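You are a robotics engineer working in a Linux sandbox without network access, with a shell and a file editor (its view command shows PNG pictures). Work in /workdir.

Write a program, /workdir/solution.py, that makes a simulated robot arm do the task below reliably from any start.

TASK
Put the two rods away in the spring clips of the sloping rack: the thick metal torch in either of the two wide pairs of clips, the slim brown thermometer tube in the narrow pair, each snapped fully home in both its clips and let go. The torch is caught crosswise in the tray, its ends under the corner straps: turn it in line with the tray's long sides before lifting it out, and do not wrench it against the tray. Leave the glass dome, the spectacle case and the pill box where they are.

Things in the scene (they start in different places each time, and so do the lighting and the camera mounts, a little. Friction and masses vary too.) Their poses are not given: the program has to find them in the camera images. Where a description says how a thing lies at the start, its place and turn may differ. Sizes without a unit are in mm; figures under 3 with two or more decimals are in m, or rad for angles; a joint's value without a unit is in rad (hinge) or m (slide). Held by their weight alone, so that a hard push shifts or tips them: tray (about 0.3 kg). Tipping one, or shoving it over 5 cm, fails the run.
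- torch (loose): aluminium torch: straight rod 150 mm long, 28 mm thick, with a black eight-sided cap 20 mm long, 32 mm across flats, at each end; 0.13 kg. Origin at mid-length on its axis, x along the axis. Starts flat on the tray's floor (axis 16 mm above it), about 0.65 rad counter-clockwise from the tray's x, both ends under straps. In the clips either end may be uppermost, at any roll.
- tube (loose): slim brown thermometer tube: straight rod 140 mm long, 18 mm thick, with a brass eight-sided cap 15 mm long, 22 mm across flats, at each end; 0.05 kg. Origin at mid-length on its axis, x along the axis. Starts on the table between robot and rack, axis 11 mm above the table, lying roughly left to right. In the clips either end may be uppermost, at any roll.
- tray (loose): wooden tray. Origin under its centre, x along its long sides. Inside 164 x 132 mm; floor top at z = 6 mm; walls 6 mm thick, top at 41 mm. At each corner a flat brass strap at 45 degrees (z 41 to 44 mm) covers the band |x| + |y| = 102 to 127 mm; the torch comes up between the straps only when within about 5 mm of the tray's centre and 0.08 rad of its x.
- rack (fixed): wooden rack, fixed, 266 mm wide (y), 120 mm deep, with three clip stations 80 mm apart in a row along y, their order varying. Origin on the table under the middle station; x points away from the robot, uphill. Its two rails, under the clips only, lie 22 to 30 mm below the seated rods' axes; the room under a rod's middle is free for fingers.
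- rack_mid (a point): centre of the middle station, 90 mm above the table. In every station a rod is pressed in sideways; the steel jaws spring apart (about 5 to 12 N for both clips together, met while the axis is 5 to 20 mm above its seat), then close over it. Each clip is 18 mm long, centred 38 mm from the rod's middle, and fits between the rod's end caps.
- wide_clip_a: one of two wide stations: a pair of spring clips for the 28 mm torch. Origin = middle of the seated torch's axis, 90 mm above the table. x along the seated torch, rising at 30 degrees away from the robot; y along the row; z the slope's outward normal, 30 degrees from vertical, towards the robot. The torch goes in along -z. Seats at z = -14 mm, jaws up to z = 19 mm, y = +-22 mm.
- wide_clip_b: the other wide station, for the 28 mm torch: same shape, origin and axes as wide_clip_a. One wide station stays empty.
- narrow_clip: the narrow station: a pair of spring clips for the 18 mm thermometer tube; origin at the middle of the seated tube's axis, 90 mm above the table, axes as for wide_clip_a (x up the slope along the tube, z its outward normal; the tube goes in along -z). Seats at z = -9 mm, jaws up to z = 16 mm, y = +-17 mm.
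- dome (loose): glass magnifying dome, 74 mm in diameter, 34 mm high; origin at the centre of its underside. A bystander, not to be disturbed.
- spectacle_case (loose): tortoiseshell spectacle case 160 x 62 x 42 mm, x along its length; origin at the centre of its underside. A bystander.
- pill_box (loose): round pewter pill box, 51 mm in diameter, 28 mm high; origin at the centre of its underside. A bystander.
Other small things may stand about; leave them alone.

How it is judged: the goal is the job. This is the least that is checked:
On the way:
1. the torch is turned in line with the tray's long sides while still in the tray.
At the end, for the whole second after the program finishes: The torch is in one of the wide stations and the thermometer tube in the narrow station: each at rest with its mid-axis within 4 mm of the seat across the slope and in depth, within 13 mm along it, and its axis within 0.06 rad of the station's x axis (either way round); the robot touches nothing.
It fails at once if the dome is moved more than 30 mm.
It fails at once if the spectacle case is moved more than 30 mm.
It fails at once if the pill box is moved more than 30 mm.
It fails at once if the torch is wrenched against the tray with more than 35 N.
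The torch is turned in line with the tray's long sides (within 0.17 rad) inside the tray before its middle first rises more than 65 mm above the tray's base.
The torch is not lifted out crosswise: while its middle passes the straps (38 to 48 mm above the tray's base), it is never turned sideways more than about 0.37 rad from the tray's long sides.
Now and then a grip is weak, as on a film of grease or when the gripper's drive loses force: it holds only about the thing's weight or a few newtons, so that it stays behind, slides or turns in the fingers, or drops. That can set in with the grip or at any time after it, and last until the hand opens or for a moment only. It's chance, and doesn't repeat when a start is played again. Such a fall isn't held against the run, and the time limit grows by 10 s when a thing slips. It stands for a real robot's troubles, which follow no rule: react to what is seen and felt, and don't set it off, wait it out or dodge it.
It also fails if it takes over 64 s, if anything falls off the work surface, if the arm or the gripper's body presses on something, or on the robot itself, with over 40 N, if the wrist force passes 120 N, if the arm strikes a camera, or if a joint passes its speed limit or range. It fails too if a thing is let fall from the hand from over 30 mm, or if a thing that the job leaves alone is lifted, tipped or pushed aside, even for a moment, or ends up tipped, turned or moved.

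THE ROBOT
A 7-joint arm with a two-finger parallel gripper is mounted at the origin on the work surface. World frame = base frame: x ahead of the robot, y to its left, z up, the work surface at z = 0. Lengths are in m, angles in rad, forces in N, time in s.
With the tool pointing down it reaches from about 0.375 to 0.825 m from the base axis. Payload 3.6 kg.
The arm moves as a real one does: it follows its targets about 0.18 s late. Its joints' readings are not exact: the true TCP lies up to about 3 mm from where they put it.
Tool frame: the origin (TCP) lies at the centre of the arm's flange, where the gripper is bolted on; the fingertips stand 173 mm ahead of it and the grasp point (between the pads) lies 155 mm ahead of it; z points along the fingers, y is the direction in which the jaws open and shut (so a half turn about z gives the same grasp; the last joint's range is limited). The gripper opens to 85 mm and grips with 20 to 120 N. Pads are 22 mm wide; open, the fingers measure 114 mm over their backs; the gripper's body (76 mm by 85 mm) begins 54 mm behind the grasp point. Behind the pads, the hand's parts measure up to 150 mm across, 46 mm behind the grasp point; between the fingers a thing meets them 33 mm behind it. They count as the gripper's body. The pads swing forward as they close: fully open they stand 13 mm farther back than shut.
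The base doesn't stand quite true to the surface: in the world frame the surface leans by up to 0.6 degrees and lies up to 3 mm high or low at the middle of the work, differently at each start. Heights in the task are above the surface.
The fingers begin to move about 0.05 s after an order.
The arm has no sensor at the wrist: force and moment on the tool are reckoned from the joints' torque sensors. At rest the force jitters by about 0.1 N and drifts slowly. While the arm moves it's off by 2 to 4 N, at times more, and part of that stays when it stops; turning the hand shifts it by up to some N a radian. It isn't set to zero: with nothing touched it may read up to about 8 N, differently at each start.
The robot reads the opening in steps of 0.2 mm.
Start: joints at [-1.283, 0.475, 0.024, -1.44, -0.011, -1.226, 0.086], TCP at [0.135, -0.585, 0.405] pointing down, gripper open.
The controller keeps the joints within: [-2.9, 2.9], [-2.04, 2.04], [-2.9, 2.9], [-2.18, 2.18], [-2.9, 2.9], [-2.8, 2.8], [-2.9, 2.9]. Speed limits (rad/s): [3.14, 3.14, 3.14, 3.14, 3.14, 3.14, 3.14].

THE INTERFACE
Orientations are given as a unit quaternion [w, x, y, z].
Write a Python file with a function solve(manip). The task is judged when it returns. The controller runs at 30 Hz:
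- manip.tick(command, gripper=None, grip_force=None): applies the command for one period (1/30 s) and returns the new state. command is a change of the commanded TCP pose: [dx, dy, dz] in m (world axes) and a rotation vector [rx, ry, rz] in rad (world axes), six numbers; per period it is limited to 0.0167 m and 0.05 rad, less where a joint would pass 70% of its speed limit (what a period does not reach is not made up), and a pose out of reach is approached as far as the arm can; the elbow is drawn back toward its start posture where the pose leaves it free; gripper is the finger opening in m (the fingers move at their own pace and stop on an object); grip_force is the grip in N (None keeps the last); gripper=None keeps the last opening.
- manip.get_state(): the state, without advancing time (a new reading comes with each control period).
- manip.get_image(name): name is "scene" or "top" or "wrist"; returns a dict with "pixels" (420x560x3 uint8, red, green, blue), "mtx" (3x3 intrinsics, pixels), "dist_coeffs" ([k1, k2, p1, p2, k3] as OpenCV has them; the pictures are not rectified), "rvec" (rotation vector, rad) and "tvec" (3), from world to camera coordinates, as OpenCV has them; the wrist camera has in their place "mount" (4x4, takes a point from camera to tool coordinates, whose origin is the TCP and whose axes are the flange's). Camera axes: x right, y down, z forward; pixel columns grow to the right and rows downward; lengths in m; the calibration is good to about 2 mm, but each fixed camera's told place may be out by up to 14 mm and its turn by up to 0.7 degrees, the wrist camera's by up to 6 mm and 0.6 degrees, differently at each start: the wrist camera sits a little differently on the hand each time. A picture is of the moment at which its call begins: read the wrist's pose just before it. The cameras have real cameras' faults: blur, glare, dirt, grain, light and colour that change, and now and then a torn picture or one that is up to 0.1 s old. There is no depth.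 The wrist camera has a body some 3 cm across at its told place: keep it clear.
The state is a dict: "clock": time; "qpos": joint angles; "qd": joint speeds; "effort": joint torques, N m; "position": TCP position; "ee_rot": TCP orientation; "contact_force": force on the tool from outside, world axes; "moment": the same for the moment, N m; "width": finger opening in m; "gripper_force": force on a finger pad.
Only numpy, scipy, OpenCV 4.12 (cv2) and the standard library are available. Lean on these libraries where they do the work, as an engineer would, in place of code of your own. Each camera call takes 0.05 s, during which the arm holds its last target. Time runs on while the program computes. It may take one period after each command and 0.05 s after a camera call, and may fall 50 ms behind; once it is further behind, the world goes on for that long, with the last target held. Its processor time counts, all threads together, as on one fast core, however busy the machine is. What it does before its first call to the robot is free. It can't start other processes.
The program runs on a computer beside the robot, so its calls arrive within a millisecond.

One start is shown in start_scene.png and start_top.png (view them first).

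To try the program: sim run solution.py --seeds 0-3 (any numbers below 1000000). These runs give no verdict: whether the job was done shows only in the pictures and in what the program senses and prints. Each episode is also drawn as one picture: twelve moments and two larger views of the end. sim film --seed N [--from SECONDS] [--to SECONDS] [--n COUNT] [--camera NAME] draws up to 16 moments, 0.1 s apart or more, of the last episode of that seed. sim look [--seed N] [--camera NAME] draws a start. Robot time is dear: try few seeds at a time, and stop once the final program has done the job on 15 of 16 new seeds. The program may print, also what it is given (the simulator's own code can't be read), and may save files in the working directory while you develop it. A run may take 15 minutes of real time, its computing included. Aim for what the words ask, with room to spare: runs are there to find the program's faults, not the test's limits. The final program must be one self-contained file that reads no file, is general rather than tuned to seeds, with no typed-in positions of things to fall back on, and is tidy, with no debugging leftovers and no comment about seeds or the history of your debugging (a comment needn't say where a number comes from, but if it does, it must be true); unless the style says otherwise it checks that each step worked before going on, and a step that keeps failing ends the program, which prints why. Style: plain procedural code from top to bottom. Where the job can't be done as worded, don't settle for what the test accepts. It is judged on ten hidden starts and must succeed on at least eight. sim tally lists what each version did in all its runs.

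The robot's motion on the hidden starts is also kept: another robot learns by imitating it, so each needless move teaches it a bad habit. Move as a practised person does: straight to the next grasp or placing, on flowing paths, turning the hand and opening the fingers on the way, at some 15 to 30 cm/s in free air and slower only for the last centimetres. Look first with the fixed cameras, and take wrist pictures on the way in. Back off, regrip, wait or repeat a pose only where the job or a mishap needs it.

View /workdir/start_scene.png

View /workdir/start_top.png

```bash
cd /workdir; ls -la; sim --help; sim run --help; sim look --help; sim film --help; nproc; python3 -V
```

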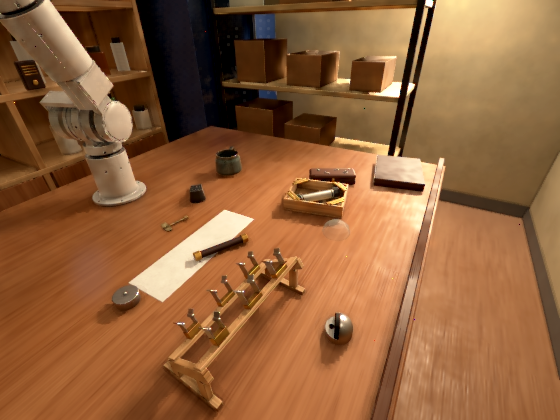

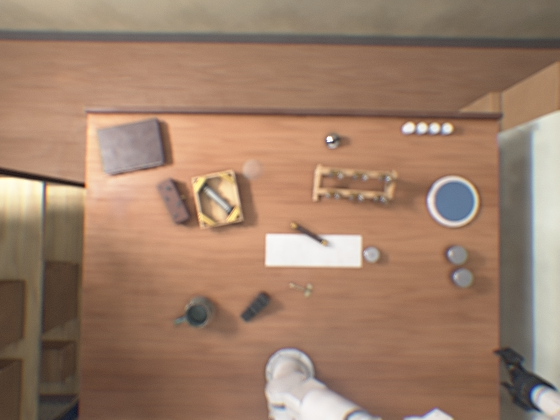

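```text
total 580
drwxr-xr-x  3 agent agent   4096 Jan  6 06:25 .
drwxr-xr-x 23 root  root    4096 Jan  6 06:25 ..
drwxr-xr-x  2 agent agent   4096 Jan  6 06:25 pics
-rw-r--r--  1 agent agent 293869 Jan  1  1970 start_scene.png
-rw-r--r--  1 agent agent 284029 Jan  1  1970 start_top.png
usage: sim [-h] {run,look,film,tally} ...

positional arguments:
  {run,look,film,tally}

options:
  -h, --help            show this help message and exit
usage: sim run [-h] [--seeds SEEDS] [--film] program

positional arguments:
  program

options:
  -h, --help     show this help message and exit
  --seeds SEEDS
  --film
usage: sim look [-h] [--seed SEED] [--camera CAMERA]

options:
  -h, --help       show this help message and exit
  --seed SEED
  --camera CAMERA
usage: sim film [-h] [--seed SEED] [--from START] [--to STOP] [--n N]
                [--camera CAMERA]

options:
  -h, --help       show this help message and exit
  --seed SEED
  --from START
  --to STOP
  --n N
  --camera CAMERA
4
Python 3.13.15
```

```bash
cd /workdir; mkdir -p data; cat > probe0.py <<'E'
import numpy as np, pickle, time, os
def solve(manip):
    s=manip.get_state(); print(s)
    d={'state':s}
    for n in ['scene','top','wrist']:
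        d[n]=[manip.get_image(n) for _ in range(2)]
        print(n,{k:v for k,v in d[n][0].items() if k!='pixels'})
    k=len([f for f in os.listdir('/workdir/data') if f.startswith('p0_')])
    pickle.dump(d,open('/workdir/data/p0_%d_%d.pkl'%(k,os.getpid()),'wb'))
E
time sim run probe0.py --seeds 0-1; ls data pics; python3 -c "import matplotlib"; pip list 2>/dev/null
```

```bash
cd /workdir; sim look --seed 2; sim look --seed 3 --camera top; ls pics; sim tally
```

```text
seed 0: ran (1.6 s)
  peaks (forces smoothed over 0.04 s; joint_speed as a share of its limit): {'wrist_N': 0.01, 'joint_speed': 0.0}
  printed:
    {'clock': 0.0, 'qpos': array([-1.28411613,  0.47924235,  0.02651455, -1.44042419, -0.0114272 ,
           -1.22437071,  0.08496953]), 'qd': array([-0.00144938, -0.00063353, -0.00081674,  0.0007536 ,  0.00047689,
            0.00197417,  0.00026062]), 'effort': array([ -1.33325347, -37.86972074,  -3.42678124,  19.90995807,
            -2.32024969,   0.33873677,   0.06654755]), 'position': array([ 0.13603284, -0.58537694,  0.40223171]), 'ee_rot': array([-1.24764928e-03,  7.83435139e-01, -6.21472074e-01, -5.36471276e-04]), 'contact_force': array([ 1.77540901,  1.12450075, -1.73759591]), 'moment': array([ 0.19413922, -0.22281058,  0.05402168]), 'gripper_force': 0.0, 'width': 0.08543999999999999}
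    scene {'mtx': array([[286.96111111,   0.        , 279.5       ],
           [  0.        , 286.96111111, 209.5       ],
           [  0.        ,   0.        ,   1.        ]]), 'dist_coeffs': array([-0.0058,  0.0002,  0.    ,  0.    ,  0.    ]), 'rvec': array([ 2.11526994,  0.59323041, -0.30503252]), 'tvec': array([-0.53432796, -0.0889214 ,  0.98787045])}
    top {'mtx': array([[342.39625,   0.     , 277.02375],
           [  0.     , 341.8975 , 207.42625],
           [  0.     ,   0.     ,   1.     ]]), 'dist_coeffs': array([-0.05383,  0.0624 ,  0.00013,  0.00065, -0.02057]), 'rvec': array([ 2.17444528, -2.20325997,  0.06238452]), 'tvec': array([0.04060938, 0.61829635, 1.18921646])}
    wrist {'mtx': array([[390.285  ,   0.     , 279.73625],
           [  0.     , 390.285  , 212.3875 ],
           [  0.     ,   0.     ,   1.     ]]), 'dist_coeffs': array([0.1076, 0.    , 0.    , 0.    , 0.    ]), 'mount': array([[-1.79399988e-04, -9.62453051e-01, -2.71448140e-01,
             6.91883810e-02],
           [ 9.99999933e-01, -2.59199338e-04,  2.58123769e-04,
            -3.82002025e-03],
           [-3.18791187e-04, -2.71448076e-01,  9.62453033e-01,
             3.02960942e-02],
           [ 0.00000000e+00,  0.00000000e+00,  0.00000000e+00,
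             1.00000000e+00]])}
seed 1: ran (1.6 s)
  peaks (forces smoothed over 0.04 s; joint_speed as a share of its limit): {'wrist_N': 0.22, 'joint_speed': 0.0}
  printed:
    {'clock': 0.0, 'qpos': array([-1.28709665,  0.47921699,  0.02650099, -1.44378014, -0.00820874,
           -1.22430109,  0.08430339]), 'qd': array([-0.00270537, -0.0009782 ,  0.00065094,  0.00173992,  0.00029575,
            0.00101913,  0.00064145]), 'effort': array([ 9.54282787e-01, -3.75112648e+01, -1.86572294e+00,  1.31334969e+01,
           -9.90493378e-01, -3.35201412e-01, -1.39802942e-02]), 'position': array([ 0.13440903, -0.58469942,  0.4008333 ]), 'ee_rot': array([-0.00341388,  0.78237657, -0.62279543, -0.00105097]), 'contact_force': array([-0.46461488, -2.70321472, -0.49207388]), 'moment': array([-0.02604623,  0.00124885, -0.02009315]), 'gripper_force': 0.0, 'width': 0.08543999999999999}
    scene {'mtx': array([[286.96111111,   0.        , 279.5       ],
           [  0.        , 286.96111111, 209.5       ],
           [  0.        ,   0.        ,   1.        ]]), 'dist_coeffs': array([-0.0058,  0.0002,  0.    ,  0.    ,  0.    ]), 'rvec': array([ 2.06350074,  0.56504131, -0.31133406]), 'tvec': array([-0.54497335, -0.08003385,  0.97644078])}
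    top {'mtx': array([[342.39625,   0.     , 277.02375],
           [  0.     , 341.8975 , 207.42625],
           [  0.     ,   0.     ,   1.     ]]), 'dist_coeffs': array([-0.05383,  0.0624 ,  0.00013,  0.00065, -0.02057]), 'rvec': array([ 2.16424954, -2.20830298,  0.06245146]), 'tvec': array([0.06847467, 0.6040815 , 1.20110149])}
    wrist {'mtx': array([[390.285  ,   0.     , 279.73625],
           [  0.     , 390.285  , 212.3875 ],
           [  0.     ,   0.     ,   1.     ]]), 'dist_coeffs': array([0.1076, 0.    , 0.    , 0.    , 0.    ]), 'mount': array([[-1.79399988e-04, -9.62453051e-01, -2.71448140e-01,
             6.91882218e-02],
           [ 9.99999933e-01, -2.59199338e-04,  2.58123769e-04,
            -3.81688220e-03],
           [-3.18791187e-04, -2.71448076e-01,  9.62453033e-01,
             3.02889641e-02],
           [ 0.00000000e+00,  0.00000000e+00,  0.00000000e+00,
             1.00000000e+00]])}
2 run
data:
p0_0_886.pkl
p0_1_887.pkl

pics:

real	0m12.330s
user	0m0.049s
sys	0m0.025s
Traceback (most recent call last):
  File "<string>", line 1, in <module>
    import matplotlib
ModuleNotFoundError: No module named 'matplotlib'
```

```text
picture: /workdir/pics/look_1.png
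picture: /workdir/pics/look_2.png
look_1.png
look_2.png
version 1, probe0.py: 2 runs, on seeds 0-1; peak wrist force 0 N, highest fall 0 mm, largest shift of a thing to be left alone 0 mm
The program as it stands hasn't run.
```

View /workdir/pics/look_1.png

View /workdir/pics/look_2.png

```bash
cd /workdir; cat > v0.py <<'E'
import pickle,glob,cv2,numpy as np
rows=[]
for f in sorted(glob.glob('data/p0_*')):
    d=pickle.load(open(f,'rb'))
    rows.append(np.hstack([d[n][0]['pixels'] for n in ['scene','top','wrist']]))
    for n in ['scene','top']:
        R=cv2.Rodrigues(d[n][0]['rvec'])[0]; print(n,-R.T@d[n][0]['tvec'])
cv2.imwrite('v.png',np.vstack(rows)[:,:,::-1])
E
python3 v0.py
```

View /workdir/v.png

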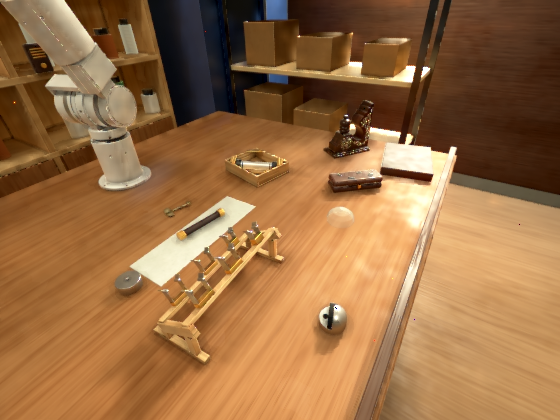

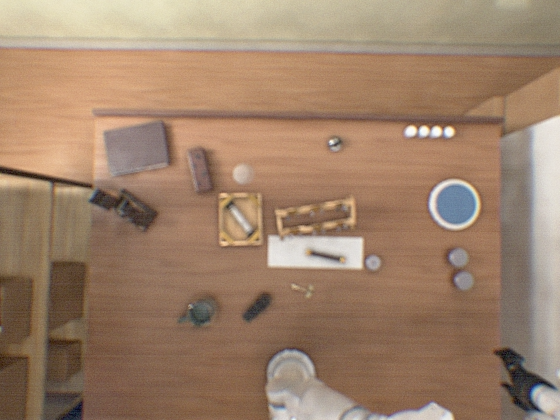

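```text
scene [ 0.90194608 -0.45969958  0.49444006]
top [0.54559986 0.02859307 1.22461362]
scene [ 0.91180919 -0.47577288  0.44618623]
top [0.52823356 0.04967985 1.23723452]
```

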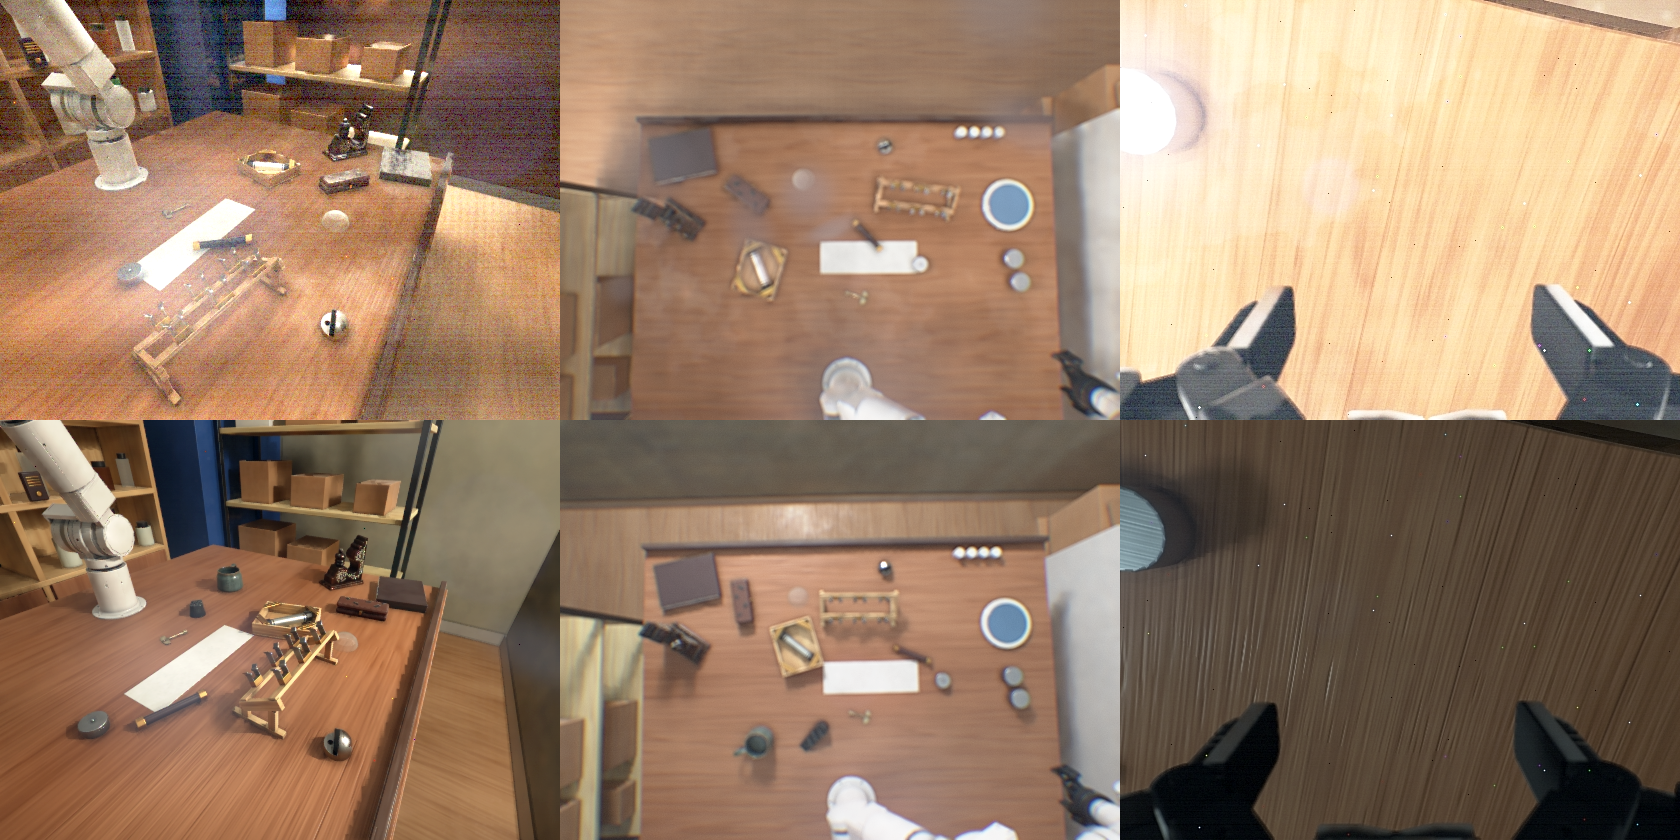

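```bash
cd /workdir; cat > v1.py <<'E'
import pickle,glob,cv2,numpy as np
rows=[]
def rect(im,z,res=0.001):
    xs=np.arange(0.85,0.25,-res); ys=np.arange(0.45,-0.45,-res)
    X,Y=np.meshgrid(xs,ys,indexing='ij')
    P=np.stack([X,Y,np.full_like(X,z)],-1).reshape(-1,3)
    uv=cv2.projectPoints(P,im['rvec'],im['tvec'],im['mtx'],im['dist_coeffs'])[0].reshape(X.shape+(2,)).astype(np.float32)
    return cv2.remap(im['pixels'],uv,None,cv2.INTER_CUBIC)
for f in sorted(glob.glob('data/p0_*')):
    d=pickle.load(open(f,'rb'))
    rows.append(np.hstack([rect(d[n][0],0.03) for n in ['top','scene']]))
cv2.imwrite('v.png',np.vstack(rows)[:,:,::-1])
E
python3 v1.py
```

View /workdir/v.png

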